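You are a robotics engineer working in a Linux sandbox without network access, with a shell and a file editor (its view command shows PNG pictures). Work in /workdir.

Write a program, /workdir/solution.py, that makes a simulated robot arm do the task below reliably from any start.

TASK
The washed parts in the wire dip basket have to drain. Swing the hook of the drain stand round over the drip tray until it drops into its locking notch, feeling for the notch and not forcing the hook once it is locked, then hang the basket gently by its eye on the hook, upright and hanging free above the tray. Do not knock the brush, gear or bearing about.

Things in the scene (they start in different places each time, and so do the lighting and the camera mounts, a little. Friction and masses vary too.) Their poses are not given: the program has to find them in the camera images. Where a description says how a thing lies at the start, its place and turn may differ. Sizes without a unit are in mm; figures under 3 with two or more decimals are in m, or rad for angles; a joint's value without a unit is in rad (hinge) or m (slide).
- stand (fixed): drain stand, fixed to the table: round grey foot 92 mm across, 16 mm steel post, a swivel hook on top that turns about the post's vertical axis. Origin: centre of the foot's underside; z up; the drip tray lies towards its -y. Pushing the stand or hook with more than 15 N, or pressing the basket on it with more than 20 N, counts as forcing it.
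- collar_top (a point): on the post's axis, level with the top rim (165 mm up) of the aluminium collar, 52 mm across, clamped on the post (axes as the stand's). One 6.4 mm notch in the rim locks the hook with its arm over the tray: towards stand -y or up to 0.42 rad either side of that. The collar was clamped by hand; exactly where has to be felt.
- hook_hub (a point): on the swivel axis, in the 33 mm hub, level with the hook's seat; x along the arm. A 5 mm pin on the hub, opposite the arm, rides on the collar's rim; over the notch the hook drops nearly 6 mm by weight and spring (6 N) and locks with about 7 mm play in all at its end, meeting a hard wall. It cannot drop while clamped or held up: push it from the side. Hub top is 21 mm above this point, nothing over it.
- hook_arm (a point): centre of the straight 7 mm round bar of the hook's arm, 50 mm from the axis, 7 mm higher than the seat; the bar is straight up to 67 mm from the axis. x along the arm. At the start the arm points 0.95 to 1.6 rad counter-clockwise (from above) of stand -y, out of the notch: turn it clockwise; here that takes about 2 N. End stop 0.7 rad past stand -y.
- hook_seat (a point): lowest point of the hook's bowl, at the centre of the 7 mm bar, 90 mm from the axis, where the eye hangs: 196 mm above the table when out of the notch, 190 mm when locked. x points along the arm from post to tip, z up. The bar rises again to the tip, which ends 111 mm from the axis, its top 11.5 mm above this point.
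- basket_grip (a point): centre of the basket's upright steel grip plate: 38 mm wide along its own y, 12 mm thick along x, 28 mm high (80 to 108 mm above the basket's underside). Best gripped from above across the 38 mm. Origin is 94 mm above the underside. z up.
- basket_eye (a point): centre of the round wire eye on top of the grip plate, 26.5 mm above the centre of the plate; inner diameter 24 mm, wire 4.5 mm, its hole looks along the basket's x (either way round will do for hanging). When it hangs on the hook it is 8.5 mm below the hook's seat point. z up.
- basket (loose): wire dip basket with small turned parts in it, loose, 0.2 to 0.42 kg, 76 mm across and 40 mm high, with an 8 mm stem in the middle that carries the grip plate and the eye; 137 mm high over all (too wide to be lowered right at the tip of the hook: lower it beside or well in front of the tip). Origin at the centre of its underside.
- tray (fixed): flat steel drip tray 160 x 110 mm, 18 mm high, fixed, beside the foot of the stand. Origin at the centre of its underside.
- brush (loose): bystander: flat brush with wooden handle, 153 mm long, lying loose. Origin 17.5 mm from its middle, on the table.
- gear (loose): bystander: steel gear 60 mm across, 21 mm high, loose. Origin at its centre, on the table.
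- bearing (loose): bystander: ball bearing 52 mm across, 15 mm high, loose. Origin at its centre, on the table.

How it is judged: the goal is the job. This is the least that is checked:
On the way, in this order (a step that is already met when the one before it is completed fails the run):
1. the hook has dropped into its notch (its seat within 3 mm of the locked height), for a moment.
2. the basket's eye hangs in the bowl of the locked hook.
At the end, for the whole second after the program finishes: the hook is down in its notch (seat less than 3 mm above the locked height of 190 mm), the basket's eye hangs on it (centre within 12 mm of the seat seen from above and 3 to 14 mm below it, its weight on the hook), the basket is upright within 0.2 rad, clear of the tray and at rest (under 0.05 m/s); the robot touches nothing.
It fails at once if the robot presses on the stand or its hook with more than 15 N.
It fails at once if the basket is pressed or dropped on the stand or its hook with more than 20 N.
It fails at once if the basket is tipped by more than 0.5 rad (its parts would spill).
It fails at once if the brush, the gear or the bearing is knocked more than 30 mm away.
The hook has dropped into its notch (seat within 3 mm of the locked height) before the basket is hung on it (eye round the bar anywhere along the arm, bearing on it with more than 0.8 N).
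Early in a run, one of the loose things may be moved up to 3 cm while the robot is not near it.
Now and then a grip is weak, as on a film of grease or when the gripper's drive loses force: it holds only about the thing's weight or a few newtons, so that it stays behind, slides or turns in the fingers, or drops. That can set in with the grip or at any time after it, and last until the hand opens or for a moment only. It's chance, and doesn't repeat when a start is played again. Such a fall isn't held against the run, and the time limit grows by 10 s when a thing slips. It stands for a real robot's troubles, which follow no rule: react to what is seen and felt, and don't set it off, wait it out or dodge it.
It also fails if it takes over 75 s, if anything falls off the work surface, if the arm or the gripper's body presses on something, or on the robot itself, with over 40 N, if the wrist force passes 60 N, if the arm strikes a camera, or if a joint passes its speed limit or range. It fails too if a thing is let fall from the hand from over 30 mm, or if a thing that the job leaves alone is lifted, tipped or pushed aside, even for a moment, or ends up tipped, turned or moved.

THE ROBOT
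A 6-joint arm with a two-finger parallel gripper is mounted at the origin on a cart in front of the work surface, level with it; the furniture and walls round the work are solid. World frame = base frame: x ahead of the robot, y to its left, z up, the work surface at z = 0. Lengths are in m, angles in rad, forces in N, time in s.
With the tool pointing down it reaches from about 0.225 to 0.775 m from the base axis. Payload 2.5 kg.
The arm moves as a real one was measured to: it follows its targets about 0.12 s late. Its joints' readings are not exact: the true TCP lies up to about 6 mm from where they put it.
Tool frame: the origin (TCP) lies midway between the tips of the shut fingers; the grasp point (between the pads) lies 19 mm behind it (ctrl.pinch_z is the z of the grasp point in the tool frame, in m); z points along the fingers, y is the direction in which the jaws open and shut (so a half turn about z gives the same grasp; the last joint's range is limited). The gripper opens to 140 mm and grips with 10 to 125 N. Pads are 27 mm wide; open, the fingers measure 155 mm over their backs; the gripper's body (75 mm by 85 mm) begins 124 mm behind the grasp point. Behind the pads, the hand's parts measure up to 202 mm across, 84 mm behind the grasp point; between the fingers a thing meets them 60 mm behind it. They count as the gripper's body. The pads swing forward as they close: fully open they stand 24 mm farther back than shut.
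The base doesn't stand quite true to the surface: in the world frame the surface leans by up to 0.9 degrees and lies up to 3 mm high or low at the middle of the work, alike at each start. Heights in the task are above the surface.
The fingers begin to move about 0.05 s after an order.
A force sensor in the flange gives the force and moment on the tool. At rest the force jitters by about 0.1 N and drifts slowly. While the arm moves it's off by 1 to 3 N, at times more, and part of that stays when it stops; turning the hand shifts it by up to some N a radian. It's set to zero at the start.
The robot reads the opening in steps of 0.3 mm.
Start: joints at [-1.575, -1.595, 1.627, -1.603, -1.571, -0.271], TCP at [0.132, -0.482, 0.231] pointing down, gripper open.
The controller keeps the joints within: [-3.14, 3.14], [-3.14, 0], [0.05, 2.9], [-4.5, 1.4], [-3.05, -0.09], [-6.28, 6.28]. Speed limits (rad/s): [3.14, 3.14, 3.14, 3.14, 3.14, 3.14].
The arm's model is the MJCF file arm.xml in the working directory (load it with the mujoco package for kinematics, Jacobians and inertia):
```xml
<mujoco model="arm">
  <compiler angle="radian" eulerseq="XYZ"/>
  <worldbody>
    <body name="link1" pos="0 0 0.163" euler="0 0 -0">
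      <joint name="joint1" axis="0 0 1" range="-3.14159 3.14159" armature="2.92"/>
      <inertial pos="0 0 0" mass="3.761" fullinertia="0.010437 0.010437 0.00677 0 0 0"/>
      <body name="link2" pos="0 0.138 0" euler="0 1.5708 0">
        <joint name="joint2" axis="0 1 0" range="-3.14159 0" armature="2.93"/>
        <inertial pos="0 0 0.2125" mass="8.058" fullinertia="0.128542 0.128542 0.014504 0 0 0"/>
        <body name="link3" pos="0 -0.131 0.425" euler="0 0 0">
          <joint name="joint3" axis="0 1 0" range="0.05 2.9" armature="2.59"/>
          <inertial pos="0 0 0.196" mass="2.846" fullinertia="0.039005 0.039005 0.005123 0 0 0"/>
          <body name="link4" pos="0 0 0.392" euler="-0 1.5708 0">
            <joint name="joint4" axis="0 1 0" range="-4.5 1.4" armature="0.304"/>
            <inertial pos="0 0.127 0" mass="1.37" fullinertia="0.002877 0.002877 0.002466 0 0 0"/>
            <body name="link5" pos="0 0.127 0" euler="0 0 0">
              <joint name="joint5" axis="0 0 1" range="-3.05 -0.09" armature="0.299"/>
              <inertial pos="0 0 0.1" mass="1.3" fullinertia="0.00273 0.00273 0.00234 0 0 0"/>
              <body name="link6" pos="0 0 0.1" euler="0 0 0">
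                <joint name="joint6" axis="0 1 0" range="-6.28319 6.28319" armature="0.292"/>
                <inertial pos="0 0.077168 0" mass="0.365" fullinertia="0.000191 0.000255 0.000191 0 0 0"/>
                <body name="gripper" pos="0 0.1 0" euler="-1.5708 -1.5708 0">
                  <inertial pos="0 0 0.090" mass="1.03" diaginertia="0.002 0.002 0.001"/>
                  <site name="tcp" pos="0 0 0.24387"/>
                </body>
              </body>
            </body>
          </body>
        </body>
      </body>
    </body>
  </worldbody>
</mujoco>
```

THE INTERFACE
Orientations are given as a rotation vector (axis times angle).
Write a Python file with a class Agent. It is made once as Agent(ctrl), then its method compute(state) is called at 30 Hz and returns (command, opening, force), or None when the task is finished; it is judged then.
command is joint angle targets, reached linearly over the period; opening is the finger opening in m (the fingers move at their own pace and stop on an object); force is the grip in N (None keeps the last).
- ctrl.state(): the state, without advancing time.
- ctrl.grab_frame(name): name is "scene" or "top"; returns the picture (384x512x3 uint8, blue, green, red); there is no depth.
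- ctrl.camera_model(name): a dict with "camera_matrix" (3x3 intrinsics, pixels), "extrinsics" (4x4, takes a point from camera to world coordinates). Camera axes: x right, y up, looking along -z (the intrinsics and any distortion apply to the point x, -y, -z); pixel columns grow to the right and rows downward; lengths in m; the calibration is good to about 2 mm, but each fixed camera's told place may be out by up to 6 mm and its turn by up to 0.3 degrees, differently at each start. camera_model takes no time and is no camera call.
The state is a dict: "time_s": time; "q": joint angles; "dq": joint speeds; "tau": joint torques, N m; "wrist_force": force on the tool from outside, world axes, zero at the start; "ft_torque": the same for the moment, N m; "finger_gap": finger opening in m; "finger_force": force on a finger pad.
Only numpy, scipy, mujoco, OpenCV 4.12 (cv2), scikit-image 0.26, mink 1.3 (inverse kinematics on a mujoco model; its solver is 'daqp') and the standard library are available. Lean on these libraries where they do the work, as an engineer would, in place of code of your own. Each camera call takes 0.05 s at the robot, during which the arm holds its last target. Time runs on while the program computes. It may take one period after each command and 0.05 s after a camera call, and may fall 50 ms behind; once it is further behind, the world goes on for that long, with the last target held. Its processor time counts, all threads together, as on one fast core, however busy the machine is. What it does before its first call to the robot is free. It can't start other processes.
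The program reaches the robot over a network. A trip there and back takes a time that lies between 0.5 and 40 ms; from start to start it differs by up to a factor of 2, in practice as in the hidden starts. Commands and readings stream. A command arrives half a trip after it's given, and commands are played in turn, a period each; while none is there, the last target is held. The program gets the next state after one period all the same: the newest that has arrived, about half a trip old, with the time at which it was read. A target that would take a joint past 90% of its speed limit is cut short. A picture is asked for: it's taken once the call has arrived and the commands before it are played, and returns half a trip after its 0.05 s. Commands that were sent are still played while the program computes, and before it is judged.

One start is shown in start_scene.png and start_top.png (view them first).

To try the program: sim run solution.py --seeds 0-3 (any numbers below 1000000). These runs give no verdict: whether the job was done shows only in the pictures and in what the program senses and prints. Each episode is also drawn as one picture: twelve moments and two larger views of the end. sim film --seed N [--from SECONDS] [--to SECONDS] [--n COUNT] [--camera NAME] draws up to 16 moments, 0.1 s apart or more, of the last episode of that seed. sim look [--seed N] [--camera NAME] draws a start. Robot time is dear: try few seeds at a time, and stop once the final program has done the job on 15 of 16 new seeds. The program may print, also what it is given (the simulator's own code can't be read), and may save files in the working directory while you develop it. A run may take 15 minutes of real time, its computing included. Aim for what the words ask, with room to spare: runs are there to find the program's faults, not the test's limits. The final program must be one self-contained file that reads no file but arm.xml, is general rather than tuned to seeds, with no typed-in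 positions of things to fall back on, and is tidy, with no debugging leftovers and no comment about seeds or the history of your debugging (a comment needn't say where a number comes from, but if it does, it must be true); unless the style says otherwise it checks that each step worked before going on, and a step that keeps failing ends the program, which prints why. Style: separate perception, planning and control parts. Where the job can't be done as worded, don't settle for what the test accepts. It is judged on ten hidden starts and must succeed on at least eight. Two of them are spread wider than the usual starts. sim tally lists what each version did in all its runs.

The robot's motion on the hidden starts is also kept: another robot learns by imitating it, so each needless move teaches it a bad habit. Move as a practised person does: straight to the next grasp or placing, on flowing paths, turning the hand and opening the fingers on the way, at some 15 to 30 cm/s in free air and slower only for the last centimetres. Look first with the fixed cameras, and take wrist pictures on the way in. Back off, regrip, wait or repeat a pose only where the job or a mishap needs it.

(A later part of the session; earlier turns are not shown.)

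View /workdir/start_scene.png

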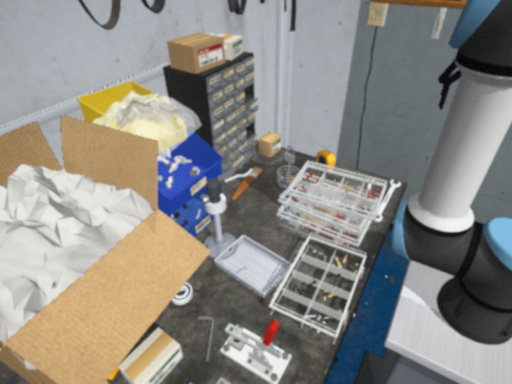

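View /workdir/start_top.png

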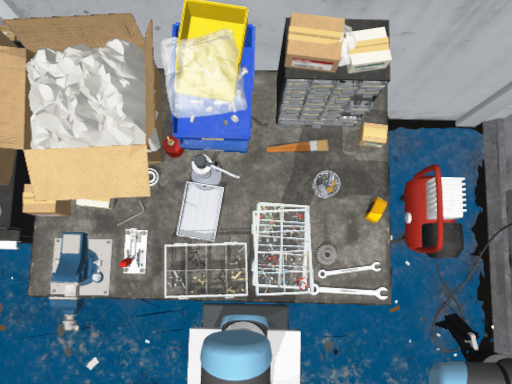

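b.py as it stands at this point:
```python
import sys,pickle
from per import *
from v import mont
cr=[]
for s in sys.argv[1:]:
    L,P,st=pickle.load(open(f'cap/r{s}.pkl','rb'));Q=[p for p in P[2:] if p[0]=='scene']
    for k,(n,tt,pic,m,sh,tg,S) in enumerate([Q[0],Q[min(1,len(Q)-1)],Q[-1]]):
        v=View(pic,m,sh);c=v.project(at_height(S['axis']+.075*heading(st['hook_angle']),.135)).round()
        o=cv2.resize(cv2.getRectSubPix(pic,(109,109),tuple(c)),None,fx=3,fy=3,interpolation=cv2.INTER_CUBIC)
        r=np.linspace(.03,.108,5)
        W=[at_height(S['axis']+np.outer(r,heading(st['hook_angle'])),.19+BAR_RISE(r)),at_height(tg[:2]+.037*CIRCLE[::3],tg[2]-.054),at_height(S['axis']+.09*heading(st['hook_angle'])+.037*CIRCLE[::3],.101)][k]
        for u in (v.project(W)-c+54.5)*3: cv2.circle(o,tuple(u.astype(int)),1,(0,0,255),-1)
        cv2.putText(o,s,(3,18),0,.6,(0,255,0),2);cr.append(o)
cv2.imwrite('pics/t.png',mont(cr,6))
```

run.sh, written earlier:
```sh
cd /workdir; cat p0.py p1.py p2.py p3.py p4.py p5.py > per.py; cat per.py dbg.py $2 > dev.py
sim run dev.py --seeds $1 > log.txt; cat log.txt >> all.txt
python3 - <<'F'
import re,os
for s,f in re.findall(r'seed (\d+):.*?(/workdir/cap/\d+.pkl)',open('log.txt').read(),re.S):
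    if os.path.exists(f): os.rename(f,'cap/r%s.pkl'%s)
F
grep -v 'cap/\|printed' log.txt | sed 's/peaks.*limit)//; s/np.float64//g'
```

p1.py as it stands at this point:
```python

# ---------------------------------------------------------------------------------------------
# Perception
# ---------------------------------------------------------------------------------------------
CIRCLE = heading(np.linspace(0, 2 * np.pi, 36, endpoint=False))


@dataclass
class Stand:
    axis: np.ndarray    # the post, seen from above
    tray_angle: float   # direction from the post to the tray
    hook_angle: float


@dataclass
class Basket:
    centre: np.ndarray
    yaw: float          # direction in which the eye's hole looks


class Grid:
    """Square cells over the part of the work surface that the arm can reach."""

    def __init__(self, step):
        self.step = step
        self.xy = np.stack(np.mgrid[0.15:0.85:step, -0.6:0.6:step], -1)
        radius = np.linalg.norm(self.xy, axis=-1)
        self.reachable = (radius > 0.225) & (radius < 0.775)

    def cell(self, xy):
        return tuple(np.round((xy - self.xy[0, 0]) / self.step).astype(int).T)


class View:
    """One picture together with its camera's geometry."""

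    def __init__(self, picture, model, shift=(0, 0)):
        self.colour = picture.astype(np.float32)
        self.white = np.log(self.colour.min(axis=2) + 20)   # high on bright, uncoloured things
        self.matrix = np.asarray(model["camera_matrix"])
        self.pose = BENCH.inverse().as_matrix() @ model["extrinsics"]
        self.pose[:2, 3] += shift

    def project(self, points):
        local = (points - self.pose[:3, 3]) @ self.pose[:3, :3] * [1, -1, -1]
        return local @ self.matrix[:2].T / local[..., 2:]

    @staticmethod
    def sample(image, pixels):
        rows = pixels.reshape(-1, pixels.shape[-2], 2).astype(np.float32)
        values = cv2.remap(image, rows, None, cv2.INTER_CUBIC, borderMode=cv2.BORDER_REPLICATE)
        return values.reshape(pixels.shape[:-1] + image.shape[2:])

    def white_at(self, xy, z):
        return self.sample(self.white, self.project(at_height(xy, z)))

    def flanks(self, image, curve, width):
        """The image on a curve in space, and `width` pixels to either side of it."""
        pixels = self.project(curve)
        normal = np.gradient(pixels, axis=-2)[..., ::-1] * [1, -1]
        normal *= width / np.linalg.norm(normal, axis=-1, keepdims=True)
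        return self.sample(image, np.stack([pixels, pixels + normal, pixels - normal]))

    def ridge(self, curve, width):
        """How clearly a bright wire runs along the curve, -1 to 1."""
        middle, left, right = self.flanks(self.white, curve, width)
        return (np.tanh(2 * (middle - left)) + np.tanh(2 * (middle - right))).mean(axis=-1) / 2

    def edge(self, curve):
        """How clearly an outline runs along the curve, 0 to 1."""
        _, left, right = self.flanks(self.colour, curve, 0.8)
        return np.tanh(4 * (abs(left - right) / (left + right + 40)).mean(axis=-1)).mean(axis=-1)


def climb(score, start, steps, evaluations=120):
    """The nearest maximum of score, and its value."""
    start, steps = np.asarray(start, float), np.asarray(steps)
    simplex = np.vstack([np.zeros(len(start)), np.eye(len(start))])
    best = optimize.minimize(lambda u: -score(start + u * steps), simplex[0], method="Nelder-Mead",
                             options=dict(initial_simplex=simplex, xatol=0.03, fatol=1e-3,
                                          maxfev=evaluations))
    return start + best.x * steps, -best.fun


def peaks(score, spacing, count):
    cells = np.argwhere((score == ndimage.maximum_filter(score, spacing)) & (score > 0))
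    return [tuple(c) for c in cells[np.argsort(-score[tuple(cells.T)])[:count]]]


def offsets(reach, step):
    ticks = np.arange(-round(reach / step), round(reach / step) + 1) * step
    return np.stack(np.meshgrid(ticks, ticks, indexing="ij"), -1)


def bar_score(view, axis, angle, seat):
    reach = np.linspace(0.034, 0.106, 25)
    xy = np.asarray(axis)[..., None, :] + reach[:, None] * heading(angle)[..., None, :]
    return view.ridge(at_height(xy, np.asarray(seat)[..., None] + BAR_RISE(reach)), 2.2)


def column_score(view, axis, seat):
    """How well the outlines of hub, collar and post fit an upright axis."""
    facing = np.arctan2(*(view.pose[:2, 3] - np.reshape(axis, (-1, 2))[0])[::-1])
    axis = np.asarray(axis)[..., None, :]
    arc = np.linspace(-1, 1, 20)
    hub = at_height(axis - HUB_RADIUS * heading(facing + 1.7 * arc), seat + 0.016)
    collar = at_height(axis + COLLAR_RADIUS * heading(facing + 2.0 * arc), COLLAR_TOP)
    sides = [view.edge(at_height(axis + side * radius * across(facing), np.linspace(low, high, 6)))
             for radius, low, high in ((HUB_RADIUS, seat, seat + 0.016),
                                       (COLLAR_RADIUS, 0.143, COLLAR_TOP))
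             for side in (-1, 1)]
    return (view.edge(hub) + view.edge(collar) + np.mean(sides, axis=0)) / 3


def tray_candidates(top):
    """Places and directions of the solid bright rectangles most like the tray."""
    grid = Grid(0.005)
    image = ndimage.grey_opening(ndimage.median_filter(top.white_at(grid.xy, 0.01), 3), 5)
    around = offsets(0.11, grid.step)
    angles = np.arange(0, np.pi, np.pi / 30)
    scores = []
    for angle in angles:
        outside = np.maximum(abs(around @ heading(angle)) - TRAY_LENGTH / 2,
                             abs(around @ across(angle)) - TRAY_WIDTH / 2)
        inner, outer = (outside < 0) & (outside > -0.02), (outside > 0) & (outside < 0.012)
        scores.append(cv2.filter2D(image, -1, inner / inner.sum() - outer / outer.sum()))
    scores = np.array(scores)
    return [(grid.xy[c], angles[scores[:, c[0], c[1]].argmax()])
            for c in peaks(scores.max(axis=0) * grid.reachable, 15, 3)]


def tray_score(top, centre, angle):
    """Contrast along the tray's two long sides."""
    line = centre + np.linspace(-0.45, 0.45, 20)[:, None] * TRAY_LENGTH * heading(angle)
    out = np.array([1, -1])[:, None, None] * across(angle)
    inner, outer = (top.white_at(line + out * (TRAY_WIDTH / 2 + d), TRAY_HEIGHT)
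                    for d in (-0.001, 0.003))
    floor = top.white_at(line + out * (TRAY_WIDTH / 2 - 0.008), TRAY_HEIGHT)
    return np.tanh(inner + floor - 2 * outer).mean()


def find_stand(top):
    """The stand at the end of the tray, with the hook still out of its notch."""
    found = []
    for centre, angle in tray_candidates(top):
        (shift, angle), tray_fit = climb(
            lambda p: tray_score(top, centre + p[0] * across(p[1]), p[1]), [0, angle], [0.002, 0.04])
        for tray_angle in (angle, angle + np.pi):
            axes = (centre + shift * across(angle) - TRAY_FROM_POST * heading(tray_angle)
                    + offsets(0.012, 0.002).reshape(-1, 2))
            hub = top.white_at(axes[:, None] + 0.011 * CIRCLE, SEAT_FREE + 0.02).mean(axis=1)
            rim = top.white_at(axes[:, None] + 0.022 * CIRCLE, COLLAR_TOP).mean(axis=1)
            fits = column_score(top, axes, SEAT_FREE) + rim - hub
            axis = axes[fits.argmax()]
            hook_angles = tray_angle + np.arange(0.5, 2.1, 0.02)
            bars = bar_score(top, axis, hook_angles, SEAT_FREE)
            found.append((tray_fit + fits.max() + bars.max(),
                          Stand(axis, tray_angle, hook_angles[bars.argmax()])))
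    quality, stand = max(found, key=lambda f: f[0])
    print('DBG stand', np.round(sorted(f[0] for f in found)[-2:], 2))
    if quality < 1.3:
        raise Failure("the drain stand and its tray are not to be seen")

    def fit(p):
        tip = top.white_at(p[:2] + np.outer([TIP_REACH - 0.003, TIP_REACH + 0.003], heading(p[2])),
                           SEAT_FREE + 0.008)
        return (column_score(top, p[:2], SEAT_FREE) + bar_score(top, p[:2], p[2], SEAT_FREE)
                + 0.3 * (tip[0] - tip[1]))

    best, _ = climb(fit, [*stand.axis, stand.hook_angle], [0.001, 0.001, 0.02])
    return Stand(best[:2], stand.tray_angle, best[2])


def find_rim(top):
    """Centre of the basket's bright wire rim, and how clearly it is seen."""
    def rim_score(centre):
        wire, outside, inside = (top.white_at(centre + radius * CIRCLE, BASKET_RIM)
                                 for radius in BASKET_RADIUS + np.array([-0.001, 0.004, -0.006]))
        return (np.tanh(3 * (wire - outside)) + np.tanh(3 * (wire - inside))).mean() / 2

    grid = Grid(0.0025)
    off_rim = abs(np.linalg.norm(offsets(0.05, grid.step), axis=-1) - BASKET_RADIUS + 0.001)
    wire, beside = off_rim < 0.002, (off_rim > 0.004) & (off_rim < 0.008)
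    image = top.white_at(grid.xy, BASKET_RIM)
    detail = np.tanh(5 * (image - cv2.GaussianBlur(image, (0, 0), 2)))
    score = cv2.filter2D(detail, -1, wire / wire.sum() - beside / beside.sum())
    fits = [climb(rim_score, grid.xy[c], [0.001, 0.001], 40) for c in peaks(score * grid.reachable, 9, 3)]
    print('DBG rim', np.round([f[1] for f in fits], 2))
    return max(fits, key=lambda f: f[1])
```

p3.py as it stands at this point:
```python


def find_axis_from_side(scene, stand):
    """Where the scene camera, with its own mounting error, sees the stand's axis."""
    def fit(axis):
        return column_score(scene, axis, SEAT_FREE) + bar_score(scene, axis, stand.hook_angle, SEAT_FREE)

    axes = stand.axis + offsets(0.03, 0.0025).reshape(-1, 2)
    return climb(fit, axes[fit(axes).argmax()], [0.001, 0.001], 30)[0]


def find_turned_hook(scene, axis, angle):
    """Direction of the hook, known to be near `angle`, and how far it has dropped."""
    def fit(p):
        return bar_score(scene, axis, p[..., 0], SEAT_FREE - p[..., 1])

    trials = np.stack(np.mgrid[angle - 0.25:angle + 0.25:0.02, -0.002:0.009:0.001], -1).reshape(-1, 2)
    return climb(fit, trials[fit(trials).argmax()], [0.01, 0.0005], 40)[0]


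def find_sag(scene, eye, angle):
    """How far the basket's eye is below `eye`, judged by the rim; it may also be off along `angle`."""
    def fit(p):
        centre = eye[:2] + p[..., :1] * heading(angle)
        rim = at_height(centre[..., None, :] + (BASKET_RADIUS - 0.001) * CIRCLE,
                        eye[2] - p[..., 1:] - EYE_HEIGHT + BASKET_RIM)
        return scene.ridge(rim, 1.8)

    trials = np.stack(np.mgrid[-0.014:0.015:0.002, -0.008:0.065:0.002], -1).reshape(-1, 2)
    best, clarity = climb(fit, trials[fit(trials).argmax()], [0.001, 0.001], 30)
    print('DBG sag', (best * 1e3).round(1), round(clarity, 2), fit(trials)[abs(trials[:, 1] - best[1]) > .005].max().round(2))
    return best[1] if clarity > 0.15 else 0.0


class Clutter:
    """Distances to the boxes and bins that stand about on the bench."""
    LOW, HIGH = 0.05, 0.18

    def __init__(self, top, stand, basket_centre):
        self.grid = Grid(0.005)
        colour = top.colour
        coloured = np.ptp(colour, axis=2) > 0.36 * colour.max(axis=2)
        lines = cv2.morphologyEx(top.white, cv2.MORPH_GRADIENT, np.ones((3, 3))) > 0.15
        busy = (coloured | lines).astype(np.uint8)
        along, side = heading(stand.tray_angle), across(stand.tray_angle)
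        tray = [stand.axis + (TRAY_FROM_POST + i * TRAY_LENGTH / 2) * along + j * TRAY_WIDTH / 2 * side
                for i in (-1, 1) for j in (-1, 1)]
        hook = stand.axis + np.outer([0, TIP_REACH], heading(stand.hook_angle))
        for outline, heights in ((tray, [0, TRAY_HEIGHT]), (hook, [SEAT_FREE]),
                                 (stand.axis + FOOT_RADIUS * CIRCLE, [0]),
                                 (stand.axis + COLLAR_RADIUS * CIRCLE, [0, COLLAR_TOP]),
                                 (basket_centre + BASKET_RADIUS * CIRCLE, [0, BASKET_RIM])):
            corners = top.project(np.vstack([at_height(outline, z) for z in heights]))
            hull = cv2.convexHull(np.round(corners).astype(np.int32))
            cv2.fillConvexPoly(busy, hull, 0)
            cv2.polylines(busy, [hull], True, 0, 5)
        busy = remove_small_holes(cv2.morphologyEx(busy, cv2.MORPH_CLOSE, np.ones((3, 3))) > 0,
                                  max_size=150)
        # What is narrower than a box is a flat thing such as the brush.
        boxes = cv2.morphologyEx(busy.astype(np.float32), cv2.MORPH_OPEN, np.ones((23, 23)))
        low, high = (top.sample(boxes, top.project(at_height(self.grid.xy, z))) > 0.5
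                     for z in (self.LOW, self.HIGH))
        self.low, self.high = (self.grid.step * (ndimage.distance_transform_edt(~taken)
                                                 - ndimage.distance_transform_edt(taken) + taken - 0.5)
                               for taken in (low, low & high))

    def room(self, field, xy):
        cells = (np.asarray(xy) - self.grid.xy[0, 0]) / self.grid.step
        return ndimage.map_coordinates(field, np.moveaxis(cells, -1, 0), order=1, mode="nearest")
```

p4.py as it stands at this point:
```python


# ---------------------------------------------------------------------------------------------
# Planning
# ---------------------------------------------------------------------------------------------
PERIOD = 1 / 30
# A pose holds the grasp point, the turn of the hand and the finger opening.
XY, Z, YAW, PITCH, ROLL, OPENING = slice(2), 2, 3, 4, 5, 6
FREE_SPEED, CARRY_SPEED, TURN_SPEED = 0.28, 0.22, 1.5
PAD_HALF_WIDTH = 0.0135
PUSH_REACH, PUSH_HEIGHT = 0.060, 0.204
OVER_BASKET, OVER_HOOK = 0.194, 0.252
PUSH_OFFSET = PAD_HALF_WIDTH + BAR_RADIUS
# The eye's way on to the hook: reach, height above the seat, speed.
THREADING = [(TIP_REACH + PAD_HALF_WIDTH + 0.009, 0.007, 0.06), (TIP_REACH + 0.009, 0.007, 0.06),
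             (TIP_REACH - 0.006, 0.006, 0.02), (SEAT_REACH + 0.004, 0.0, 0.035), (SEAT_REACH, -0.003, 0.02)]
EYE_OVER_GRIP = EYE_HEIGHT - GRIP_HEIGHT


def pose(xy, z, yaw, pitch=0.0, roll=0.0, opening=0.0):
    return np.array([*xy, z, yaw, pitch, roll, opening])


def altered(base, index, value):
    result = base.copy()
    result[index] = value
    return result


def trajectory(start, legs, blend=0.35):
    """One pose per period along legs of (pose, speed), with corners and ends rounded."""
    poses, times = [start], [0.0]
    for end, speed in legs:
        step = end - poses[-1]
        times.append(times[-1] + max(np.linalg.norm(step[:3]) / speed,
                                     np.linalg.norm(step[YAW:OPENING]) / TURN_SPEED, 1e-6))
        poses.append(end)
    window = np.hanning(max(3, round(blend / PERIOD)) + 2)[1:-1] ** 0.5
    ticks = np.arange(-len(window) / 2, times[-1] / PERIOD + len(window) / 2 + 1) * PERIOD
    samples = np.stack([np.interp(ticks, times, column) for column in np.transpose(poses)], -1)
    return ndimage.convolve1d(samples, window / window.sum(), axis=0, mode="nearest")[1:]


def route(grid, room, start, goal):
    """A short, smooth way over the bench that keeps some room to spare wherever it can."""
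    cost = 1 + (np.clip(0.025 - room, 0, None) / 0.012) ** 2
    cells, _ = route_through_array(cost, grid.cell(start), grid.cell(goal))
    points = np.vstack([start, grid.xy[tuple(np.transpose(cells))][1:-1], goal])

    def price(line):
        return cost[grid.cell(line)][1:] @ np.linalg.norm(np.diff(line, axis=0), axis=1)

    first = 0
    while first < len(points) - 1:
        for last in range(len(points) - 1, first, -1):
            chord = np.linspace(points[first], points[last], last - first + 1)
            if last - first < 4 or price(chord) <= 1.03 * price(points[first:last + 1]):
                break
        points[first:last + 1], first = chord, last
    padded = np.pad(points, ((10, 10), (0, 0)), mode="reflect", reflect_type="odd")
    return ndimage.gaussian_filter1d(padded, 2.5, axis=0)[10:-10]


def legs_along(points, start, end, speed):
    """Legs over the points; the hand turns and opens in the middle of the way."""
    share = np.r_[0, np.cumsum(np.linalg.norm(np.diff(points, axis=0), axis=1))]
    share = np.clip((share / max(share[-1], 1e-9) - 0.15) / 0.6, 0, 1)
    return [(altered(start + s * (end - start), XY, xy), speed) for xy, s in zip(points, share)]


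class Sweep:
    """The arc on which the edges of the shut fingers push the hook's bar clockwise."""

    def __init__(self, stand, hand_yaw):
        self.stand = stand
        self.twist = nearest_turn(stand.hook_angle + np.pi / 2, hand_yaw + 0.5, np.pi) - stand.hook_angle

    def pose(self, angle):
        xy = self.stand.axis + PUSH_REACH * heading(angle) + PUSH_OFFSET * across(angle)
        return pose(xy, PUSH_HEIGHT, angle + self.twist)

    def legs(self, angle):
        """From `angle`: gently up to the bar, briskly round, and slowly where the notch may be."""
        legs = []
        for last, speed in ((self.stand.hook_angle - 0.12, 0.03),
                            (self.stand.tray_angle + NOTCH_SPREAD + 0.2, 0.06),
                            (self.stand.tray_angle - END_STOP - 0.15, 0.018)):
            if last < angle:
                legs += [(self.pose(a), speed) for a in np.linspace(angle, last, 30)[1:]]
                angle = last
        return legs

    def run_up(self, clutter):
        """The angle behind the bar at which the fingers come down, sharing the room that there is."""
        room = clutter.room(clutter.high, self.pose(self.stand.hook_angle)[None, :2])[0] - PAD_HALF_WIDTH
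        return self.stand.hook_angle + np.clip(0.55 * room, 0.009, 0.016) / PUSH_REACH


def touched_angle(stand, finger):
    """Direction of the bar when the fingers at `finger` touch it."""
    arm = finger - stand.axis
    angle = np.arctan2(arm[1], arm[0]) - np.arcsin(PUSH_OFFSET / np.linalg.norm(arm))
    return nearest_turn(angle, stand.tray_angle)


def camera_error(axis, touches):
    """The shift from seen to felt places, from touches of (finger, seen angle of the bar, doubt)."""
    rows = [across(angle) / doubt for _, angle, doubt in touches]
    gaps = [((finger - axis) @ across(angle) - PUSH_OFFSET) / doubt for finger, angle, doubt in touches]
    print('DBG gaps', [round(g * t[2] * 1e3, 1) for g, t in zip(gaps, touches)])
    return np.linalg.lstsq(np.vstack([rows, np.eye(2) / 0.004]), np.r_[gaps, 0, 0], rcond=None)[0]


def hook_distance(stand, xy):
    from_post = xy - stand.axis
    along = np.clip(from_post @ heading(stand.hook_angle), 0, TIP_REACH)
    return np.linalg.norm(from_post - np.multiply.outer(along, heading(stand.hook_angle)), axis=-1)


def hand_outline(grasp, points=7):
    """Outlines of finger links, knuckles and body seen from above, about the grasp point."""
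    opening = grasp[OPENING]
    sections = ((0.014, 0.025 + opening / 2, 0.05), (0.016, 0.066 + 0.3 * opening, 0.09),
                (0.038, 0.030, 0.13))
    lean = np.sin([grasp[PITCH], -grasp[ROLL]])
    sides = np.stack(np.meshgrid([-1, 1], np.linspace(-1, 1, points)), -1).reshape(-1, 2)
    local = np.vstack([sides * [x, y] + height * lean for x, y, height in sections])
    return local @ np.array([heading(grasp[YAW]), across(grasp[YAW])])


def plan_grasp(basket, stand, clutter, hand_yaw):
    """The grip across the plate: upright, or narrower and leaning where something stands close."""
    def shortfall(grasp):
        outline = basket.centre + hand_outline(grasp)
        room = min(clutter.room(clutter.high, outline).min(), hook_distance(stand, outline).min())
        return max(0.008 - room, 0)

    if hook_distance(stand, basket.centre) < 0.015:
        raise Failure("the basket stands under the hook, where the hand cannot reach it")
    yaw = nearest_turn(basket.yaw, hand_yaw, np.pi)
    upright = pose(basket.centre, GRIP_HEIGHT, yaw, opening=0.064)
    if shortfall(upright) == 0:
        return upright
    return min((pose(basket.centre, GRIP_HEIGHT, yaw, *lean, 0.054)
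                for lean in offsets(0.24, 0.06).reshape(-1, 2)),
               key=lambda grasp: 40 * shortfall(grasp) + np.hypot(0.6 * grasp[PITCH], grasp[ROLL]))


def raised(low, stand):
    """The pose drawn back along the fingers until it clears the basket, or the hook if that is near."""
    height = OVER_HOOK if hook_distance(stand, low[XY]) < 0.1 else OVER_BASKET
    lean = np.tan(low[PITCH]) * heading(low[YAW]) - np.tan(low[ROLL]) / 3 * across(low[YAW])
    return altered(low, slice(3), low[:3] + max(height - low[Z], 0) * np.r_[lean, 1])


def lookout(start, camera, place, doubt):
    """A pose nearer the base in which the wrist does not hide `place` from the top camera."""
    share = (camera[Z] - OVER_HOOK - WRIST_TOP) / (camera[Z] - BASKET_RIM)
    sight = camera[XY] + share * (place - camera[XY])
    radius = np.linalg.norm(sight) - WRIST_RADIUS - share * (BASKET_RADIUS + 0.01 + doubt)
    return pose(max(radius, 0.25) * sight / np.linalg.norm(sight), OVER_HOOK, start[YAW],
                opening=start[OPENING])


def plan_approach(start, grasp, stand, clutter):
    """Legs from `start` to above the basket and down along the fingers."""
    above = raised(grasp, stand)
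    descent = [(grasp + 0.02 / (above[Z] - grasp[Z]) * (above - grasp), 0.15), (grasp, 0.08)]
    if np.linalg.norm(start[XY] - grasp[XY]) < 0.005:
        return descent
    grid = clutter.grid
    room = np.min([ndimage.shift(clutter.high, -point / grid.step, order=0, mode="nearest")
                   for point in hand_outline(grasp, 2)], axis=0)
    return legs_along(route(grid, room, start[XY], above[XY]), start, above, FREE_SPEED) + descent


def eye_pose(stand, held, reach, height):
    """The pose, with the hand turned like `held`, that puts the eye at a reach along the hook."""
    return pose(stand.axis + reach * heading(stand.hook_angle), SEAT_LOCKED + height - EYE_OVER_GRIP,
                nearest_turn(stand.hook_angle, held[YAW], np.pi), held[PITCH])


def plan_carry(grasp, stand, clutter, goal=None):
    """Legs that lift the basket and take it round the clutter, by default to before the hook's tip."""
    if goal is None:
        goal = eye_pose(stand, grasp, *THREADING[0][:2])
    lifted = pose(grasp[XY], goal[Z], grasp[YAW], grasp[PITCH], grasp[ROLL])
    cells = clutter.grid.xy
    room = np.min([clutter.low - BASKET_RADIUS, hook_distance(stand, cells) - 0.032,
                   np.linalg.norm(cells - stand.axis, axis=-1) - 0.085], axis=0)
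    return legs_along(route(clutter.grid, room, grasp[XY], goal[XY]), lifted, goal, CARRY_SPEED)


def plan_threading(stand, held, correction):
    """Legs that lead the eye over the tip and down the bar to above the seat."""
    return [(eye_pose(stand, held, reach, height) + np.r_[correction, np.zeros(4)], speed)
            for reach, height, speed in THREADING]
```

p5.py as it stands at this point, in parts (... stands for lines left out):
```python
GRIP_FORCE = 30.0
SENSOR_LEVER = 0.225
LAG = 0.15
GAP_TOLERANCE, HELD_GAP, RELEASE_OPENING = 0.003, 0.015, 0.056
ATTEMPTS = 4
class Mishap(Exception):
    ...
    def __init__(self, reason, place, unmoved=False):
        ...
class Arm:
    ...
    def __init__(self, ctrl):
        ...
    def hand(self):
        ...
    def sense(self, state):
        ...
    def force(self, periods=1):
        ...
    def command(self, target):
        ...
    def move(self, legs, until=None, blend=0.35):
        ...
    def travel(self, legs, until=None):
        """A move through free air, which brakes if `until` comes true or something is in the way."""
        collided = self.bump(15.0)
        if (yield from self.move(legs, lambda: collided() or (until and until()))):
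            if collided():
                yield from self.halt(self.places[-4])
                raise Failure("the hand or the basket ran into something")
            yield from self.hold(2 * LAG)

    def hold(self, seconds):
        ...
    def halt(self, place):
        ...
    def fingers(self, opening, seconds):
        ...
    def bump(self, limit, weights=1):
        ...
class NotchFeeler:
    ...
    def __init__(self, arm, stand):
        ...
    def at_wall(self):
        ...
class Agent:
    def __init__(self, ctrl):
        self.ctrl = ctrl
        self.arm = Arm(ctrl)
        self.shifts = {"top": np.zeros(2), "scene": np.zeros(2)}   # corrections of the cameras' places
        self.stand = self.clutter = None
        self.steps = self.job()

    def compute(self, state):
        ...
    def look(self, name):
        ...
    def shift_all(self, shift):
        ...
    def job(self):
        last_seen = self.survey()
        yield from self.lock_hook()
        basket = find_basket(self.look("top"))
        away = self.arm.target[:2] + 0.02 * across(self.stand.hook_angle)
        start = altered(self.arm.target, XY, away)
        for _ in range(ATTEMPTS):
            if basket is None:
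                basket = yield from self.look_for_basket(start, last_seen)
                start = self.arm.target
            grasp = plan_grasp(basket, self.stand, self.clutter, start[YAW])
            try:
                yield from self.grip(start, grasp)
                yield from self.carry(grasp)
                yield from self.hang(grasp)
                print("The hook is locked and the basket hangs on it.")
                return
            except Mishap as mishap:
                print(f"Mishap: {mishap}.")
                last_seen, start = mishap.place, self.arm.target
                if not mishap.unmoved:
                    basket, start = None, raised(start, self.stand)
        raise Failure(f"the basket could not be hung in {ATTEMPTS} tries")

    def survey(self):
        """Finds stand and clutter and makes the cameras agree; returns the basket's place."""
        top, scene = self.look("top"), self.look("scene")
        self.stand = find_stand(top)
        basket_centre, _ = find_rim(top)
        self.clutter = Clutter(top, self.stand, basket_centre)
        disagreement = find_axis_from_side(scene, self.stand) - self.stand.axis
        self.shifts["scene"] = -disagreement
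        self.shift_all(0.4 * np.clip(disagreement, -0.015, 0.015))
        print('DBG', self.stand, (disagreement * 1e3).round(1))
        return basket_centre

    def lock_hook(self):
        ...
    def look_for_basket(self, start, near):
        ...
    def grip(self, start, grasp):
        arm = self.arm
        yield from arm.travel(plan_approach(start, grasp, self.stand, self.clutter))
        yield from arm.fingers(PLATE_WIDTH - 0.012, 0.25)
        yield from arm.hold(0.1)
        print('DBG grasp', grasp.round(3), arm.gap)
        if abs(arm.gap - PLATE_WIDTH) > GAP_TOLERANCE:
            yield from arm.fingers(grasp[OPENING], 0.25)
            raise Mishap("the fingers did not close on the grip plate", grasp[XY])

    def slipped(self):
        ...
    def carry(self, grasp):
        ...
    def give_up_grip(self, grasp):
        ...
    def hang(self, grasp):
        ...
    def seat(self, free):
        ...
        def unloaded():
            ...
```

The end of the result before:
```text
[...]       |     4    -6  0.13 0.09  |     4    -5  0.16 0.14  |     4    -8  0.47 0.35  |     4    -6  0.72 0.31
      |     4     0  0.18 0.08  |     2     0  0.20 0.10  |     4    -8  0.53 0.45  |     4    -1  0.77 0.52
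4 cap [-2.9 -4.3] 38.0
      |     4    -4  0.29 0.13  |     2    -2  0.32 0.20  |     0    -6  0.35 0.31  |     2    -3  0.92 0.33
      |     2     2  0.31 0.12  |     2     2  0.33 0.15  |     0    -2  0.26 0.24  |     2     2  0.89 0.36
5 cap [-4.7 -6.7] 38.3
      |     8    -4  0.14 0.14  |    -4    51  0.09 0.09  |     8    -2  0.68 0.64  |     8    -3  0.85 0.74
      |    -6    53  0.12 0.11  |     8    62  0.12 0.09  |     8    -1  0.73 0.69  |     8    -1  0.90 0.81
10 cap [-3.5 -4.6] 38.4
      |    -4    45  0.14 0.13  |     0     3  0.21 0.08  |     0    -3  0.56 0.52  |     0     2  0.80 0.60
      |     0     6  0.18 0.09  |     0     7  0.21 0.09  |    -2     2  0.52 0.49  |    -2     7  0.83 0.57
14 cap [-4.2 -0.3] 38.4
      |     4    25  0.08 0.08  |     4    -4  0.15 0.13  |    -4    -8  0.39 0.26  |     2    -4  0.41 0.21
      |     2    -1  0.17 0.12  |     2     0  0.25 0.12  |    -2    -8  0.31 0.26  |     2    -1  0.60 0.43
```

```bash
cd /workdir; python3 - <<'E'
def rep(s,a,b):
    assert a in s,a
    return s.replace(a,b)
s=open('p1.py').read()
s=rep(s,'''        self.matrix = np''','''        blue, green, red = np.moveaxis(self.colour, 2, 0) + 20
        self.steel = 4 * np.clip(np.log(blue / red), -0.25, 0.1)   # bluer than the bench, in shade too
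        self.yellow = np.clip(5 * (0.88 - blue / green), 0, 1)
        self.matrix = np''')
a=s.index('    def ridge');b=s.index('    def edge')
s=s[:a]+'''    def ridge(self, image, curve, width):
        """How clearly the image has a crest along the curve, -1 to 1."""
        middle, left, right = self.flanks(image, curve, width)
        return (np.tanh(2 * (middle - left)) + np.tanh(2 * (middle - right))).mean(axis=-1) / 2

    def wire(self, curve, width):
        """How clearly a steel wire, lit or shaded, runs along the curve."""
        return self.ridge(self.white, curve, width) + self.ridge(self.steel, curve, width)

'''+s[b:]
a=s.index('def bar_score');b=s.index('def column_score')
s=s[:a]+'''def bar_line(axis, angle, seat):
    reach = np.linspace(0.034, 0.106, 25)
    xy = np.asarray(axis)[..., None, :] + reach[:, None] * heading(angle)[..., None, :]
    return at_height(xy, seat + BAR_RISE(reach))


def bar_score(view, axis, angle):
    return view.ridge(view.white, bar_line(axis, angle, SEAT_FREE), 2.2)


'''+s[b:]
s=rep(s,'hook_angles, SEAT_FREE)','hook_angles)');s=rep(s,'p[2], SEAT_FREE)','p[2])')
s=rep(s,'column_score(view, axis, seat)','column_score(view, axis)');s=rep(s,'axes, SEAT_FREE)','axes)');s=rep(s,'p[:2], SEAT_FREE)','p[:2])')
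s=rep(s,'seat + 0.016','SEAT_FREE + 0.016');s=rep(s,'HUB_RADIUS, seat,','HUB_RADIUS, SEAT_FREE,');s=rep(s,'hub, collar and post','hub and collar')
open('p1.py','w').write(s)

s=open('p3.py').read()
s=rep(s,'column_score(scene, axis, SEAT_FREE) + bar_score(scene, axis, stand.hook_angle, SEAT_FREE)','column_score(scene, axis) + bar_score(scene, axis, stand.hook_angle)')
a=s.index('def find_turned_hook');b=s.index('class Clutter')
s=s[:a]+'''def find_turned_hook(scene, axis, angle):
    """Direction of the hook, known to be near `angle`, and whether it looks dropped."""
    angles = angle + np.arange(-0.25, 0.25, 0.005)
    locked, free = (scene.wire(bar_line(axis, angles, seat), 2.2) - 2 * (angles - angle) ** 2
                    for seat in (SEAT_LOCKED, SEAT_FREE))
    print('DBG hook', locked.max().round(2), free.max().round(2))
    return angles[locked.argmax()], locked.max() > free.max() + 0.05


def find_sag(scene, background, eye, yaw, most):
    """How far the basket's eye is below `eye`, judged by the rim and the brass parts."""
    trials = np.stack(np.mgrid[-0.008:0.009:0.002, -0.008:most:0.001], -1).reshape(-1, 2)
    sags = trials[:, 1]
    bottoms = at_height(eye[:2] + trials[:, :1] * heading(yaw), eye[2] - sags - EYE_HEIGHT)[:, None]
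    rim = at_height((BASKET_RADIUS - 0.001) * CIRCLE, BASKET_RIM)
    brass = np.vstack([at_height(x * heading(yaw) + y * across(yaw) + radius * CIRCLE[::4], top + 0.002)
                       for x, y, top, _, material in BasketPicture.PARTS if material == "brass"
                       for radius in (0.004, 0.008)])
    new_yellow = np.clip(scene.yellow - cv2.dilate(background.yellow, np.ones((3, 3))), 0, 1)
    fits = (scene.wire(bottoms + rim, 1.8) - 0.1 * (sags > 0.008)
            + scene.sample(cv2.GaussianBlur(new_yellow, (0, 0), 1), scene.project(bottoms + brass)).mean(axis=1))
    print('DBG sag', trials[fits.argmax()] * 1e3, fits.max().round(2))
    return sags[fits.argmax()] if fits.max() > 0.3 else 0.0


'''+s[b:]
open('p3.py','w').write(s)

s=open('p4.py').read()
s=rep(s,'points=7','points=21')
a=s.index('    def shortfall');b=s.index('def lookout')
s=s[:a]+'''    def shortfall(grasp):
        outline = basket.centre + hand_outline(grasp)
        return (max(0.008 - clutter.room(clutter.high, outline).min(), 0)
                + 3 * max(0.012 - hook_distance(stand, outline).min(), 0))

    yaw = nearest_turn(basket.yaw, hand_yaw, np.pi)
    upright = pose(basket.centre, GRIP_HEIGHT, yaw, opening=0.064)
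    if shortfall(upright) == 0:
        return upright
    best = min((pose(basket.centre, GRIP_HEIGHT, yaw, pitch, roll, 0.054)
                for pitch in np.linspace(-0.48, 0.48, 13) for roll in np.linspace(-0.2, 0.2, 11)),
               key=lambda grasp: 40 * shortfall(grasp) + np.hypot(0.5 * grasp[PITCH], grasp[ROLL]))
    if hook_distance(stand, basket.centre + hand_outline(best)).min() < 0.005:
        raise Failure("the basket stands under the hook, where the hand cannot reach it")
    return best


def drawn_back(low, height):
    """The pose raised to `height`, moving the way the hand leans."""
    lean = np.tan(low[PITCH]) * heading(low[YAW]) - np.tan(low[ROLL]) / 3 * across(low[YAW])
    return altered(low, XYZ, low[XYZ] + max(height - low[Z], 0) * np.r_[lean, 1])


def raised(low, stand):
    """The pose drawn back until it clears the basket, or the hook if that is near."""
    return drawn_back(low, OVER_HOOK if hook_distance(stand, low[XY]) < 0.1 else OVER_BASKET)


'''+s[b:]
s=rep(s,'(grasp + 0.02 / (above[Z] - grasp[Z]) * (above - grasp), 0.15)','(drawn_back(grasp, GRIP_HEIGHT + 0.02), 0.15)')
s=rep(s,'lifted = pose(grasp[XY], goal[Z], grasp[YAW], grasp[PITCH], grasp[ROLL])','lifted = altered(drawn_back(grasp, goal[Z]), OPENING, 0)')
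s=rep(s,'XY, Z, YAW, PITCH, ROLL, OPENING = slice(2), 2','XY, XYZ, Z, YAW, PITCH, ROLL, OPENING = slice(2), slice(3), 2')
s=rep(s,'(SEAT_REACH + 0.004, 0.0, 0.035), (SEAT_REACH, -0.003, 0.02)','(SEAT_REACH + 0.004, -0.001, 0.035),\n             (SEAT_REACH, -0.004, 0.02)')
open('p4.py','w').write(s)

s=open('p5.py').read()
s=rep(s,'slice(3)','XYZ');s=rep(s,'self.bump(15.0)','self.bump(22.0)')
s=rep(s,'self.stand = self.clutter = None','self.stand = self.clutter = self.background = None')
s=rep(s,'self.stand = find_stand(top)','self.stand, self.background = find_stand(top), scene')
s=rep(s,'0.012, 0.25)','0.008, 0.35)')
s=rep(s,'if abs(arm.gap - PLATE_WIDTH) > GAP_TOLERANCE:','if self.slipped() or arm.gap > PLATE_WIDTH + 2 * GAP_TOLERANCE:')
s=rep(s,'''                yield from self.hang(grasp)
''','''                hanging_yaw = basket.yaw + self.arm.target[YAW] - grasp[YAW]
                yield from self.hang(grasp, hanging_yaw)
                yield from self.release(hanging_yaw)
''')
a=s.index('    def hang(')
s=s[:a]+'''    def hang(self, grasp, yaw):
        """Threads the eye on the hook and lowers it until the hook bears it."""
        arm, stand = self.arm, self.stand

        def reach(place):
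            return (place[XY] - stand.axis) @ heading(stand.hook_angle)

        nudge = np.zeros(3)
        for _ in range(ATTEMPTS):
            eye = arm.target[XYZ] + [0, 0, EYE_OVER_GRIP]
            sag = find_sag(self.look("scene"), self.background, eye, yaw, most=0.033)
            legs = plan_threading(stand, arm.target, nudge + [0, 0, sag if sag > 0.0035 else 0])
            free, bumped = arm.force(4), arm.bump(2.5, weights=[1, 1, 0.45])
            blocked = yield from arm.move(legs, lambda: bumped() or self.slipped(), blend=0.15)
            push = arm.force() - free
            if blocked:
                yield from arm.halt(arm.places[-3])
            if blocked and reach(arm.place) > SEAT_REACH + 0.008:
                # The tip has met the eye's wire, which it pushes the way the eye has to go.
                push[XY] = push[XY] @ across(stand.hook_angle) * across(stand.hook_angle)
                nudge += 0.005 * push / max(np.linalg.norm(push), 0.5)
            elif not self.slipped() and (yield from self.seat(free)):
                return
            print('DBG retry', blocked, reach(arm.place), push, nudge)
            yield from arm.move([leg for leg in legs[:0:-1] if reach(leg[0]) > reach(arm.place) - 0.002]
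                                + legs[:1], blend=0.15)
            yield from arm.hold(LAG)
            if self.slipped():
                yield from self.give_up_grip(grasp)
        raise Failure("the eye does not go over the hook")

    def seat(self, free):
        """Lowers the eye; True once the hook takes the weight that the hand bore in `free`."""
        arm = self.arm
        level = min(arm.force(8)[Z], free[Z] + 0.5)
        lowest = altered(arm.target, Z, arm.target[Z] - 0.016)
        seated = yield from arm.move([(lowest, 0.010)], lambda: arm.force(2)[Z] > level + 1.4, blend=0.1)
        print('DBG seat', seated, round((arm.place[Z] + EYE_OVER_GRIP - SEAT_LOCKED) * 1e3, 1))
        yield from arm.hold(0.1)
        return seated and not self.slipped()

    def release(self, yaw):
        """Lets go, lifts the hand clear and looks whether the basket still hangs."""
        arm, stand = self.arm, self.stand
        yield from arm.fingers(RELEASE_OPENING, 0.35)
        yield from arm.travel([(altered(arm.target, Z, OVER_HOOK), 0.15)])
        eye = at_height(stand.axis + SEAT_REACH * heading(stand.hook_angle), SEAT_LOCKED - EYE_SAG)
        if find_sag(self.look("scene"), self.background, eye, yaw, most=0.065) > 0.04:
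            raise Mishap("the basket did not stay on the hook", eye[XY])
'''
open('p5.py','w').write(s)
E
bash run.sh 20-27 | grep -v 'drawn\|DBG rim\|DBG stand'; python3 b.py 20 21 22 23 24 25 26 27
```

View /workdir/pics/t.png

```text
seed 20: ran (18.59 s, 0.33 s of it while the program computed)
  : {'wrist_N': 4.89, 'joint_speed': 0.34}
    DBG Stand(axis=array([0.57633445, 0.12735883]), tray_angle=(3.082527712183543), hook_angle=(4.528734557478342)) [ 2.8 -4.1]
    DBG hook 1.0 0.68
    DBG lock True [1.20e-01 1.70e-01 1.00e+03 1.94e+00]
    DBG gaps [(-0.3), (-2.7)]
    DBG shift [1.3 0.9]
    DBG basket [ 0.607  -0.1645  0.7225] 1.43 [ 0.1 -0.2]
    DBG grasp [ 0.607 -0.164  0.094 -2.419  0.     0.     0.064] 0.0371
    DBG sag [-2. -3.] 1.11
    DBG seat True -12.1
    DBG sag [0. 2.] 1.11
    The hook is locked and the basket hangs on it.
seed 21: stopped at 4.37 s: the force at the wrist passed 60 N (4.37 s, 0.25 s of it while the program computed)
  : {'wrist_N': 60.17, 'joint_speed': 0.73}
    DBG Stand(axis=array([ 0.7013587 , -0.37052149]), tray_angle=(3.143135622339793), hook_angle=(4.515676721019492)) [-26.5  -4.7]
seed 22: ran (23.97 s, 0.28 s of it while the program computed)
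  : {'wrist_N': 13.11, 'joint_speed': 0.36}
    DBG Stand(axis=array([0.5885612 , 0.14818748]), tray_angle=(3.2200802024179183), hook_angle=(4.54960830566913)) [-7.4  6. ]
    DBG hook 0.72 0.62
    DBG lock True [-4.20e-01 -4.40e-01  1.00e+03  2.06e+00]
    DBG gaps [(4.9), (1.5)]
    DBG shift [ 1.3 -0.6]
    DBG basket [ 0.5599 -0.2654  0.748 ] 1.59 [0.3 0.2]
    DBG grasp [ 0.56  -0.265  0.094 -2.394  0.     0.     0.064] 0.0371
    Mishap: the basket slipped in the fingers.
    DBG grasp [ 0.56  -0.265  0.094 -2.394  0.     0.     0.064] 0.0371
    DBG sag [ 0. -2.] 0.93
    DBG seat True -11.3
    DBG sag [0. 2.] 1.05
    The hook is locked and the basket hangs on it.
seed 23: ran (19.03 s, 0.38 s of it while the program computed)
  : {'wrist_N': 4.72, 'joint_speed': 0.45}
    DBG Stand(axis=array([0.59156559, 0.14817993]), tray_angle=(2.957234625284067), hook_angle=(4.200920841972172)) [-4.9  1. ]
    DBG hook 0.86 0.76
    DBG lock True [1.60e-01 1.30e-01 1.00e+03 1.91e+00]
    DBG gaps [(0.7), (1.8)]
    DBG shift [-2.1 -1.2]
    DBG basket [ 0.7013 -0.2062  2.057 ] 1.6 [0.4 0.2]
    DBG grasp [ 0.701 -0.206  0.094 -1.085 -0.48   0.2    0.054] 0.03975
    DBG sag [ 6. -8.] 0.52
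    DBG seat True -11.5
    DBG sag [ 6. -8.] 0.55
    The hook is locked and the basket hangs on it.
seed 24: ran (17.85 s, 0.39 s of it while the program computed)
  : {'wrist_N': 5.54, 'joint_speed': 0.61}
    DBG Stand(axis=array([0.57579355, 0.13606956]), tray_angle=(3.12435800393159), hook_angle=(4.574145826563861)) [ 6.3 -3.4]
    DBG hook 1.01 0.38
    DBG lock True [3.60e-01 1.70e-01 1.00e+03 2.82e+00]
    DBG gaps [(4.2), (11.0)]
    DBG shift [  5.4 -11.2]
    DBG basket [ 0.6042 -0.1745  2.7325] 1.6 [-0.  -0.4]
    DBG grasp [ 0.604 -0.174  0.094 -0.409  0.     0.     0.064] 0.0371
    DBG sag [ 4. -2.] 0.81
    DBG seat True -11.2
    DBG sag [2. 2.] 1.01
    The hook is locked and the basket hangs on it.
seed 25: stopped at 10.12 s: the force at the wrist passed 60 N (10.12 s, 0.38 s of it while the program computed)
  : {'wrist_N': 62.94, 'joint_speed': 0.32}
    DBG Stand(axis=array([0.56785031, 0.08924383]), tray_angle=(3.1087257655435283), hook_angle=(4.534520603392662)) [-4.  -2.1]
    DBG hook 1.11 1.0
    DBG lock True [-4.00e-01 -4.00e-01  1.00e+03  1.86e+00]
    DBG gaps [(6.1), (0.3)]
    DBG shift [ 3.8 -3.5]
    DBG basket [ 0.6967 -0.1485  1.2642] 1.41 [0.2 0.7]
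seed 26: ran (17.99 s, 0.33 s of it while the program computed)
  : {'wrist_N': 6.05, 'joint_speed': 0.5}
    DBG Stand(axis=array([0.58016439, 0.11967018]), tray_angle=(3.201722963648387), hook_angle=(4.5104843628869595)) [2.2 8. ]
    DBG hook 0.62 0.39
    DBG lock True [2.10e-01 3.00e-02 1.00e+03 2.55e+00]
    DBG gaps [(7.2), (10.2)]
    DBG shift [ 6.2 -5.8]
    DBG basket [ 0.6743 -0.132   4.4176] 1.64 [-0.3 -0. ]
    DBG grasp [ 0.675 -0.132  0.094 -1.866  0.4    0.2    0.054] 0.03975
    DBG sag [2. 6.] 0.75
    DBG seat True -2.8
    DBG sag [0. 2.] 1.05
    The hook is locked and the basket hangs on it.
seed 27: ran (20.07 s, 0.34 s of it while the program computed)
  : {'wrist_N': 5.35, 'joint_speed': 0.34}
    DBG Stand(axis=array([0.59283486, 0.1482308 ]), tray_angle=(3.0557787497811995), hook_angle=(4.292795833938616)) [-3.9  7.8]
    DBG hook 0.7 0.63
    DBG lock True [-1.10e-01 -2.10e-01  1.00e+03  2.68e+00]
    DBG gaps [(0.4), (5.9)]
    DBG shift [-3.4 -2. ]
    DBG basket [ 0.6717 -0.2039  3.3653] 1.32 [-0.   0.2]
    DBG grasp [ 0.672 -0.204  0.094 -2.918  0.     0.     0.064] 0.0371
    DBG sag [ 4. -4.] 0.71
    DBG seat True -12.3
    DBG sag [2. 3.] 0.96
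    The hook is locked and the basket hangs on it.
8 run
Traceback (most recent call last):
  File "/workdir/b.py", line 7, in <module>
    for k,(n,tt,pic,m,sh,tg,S) in enumerate([Q[0],Q[min(1,len(Q)-1)],Q[-1]]):
                                             ~^^^
IndexError: list index out of range
```

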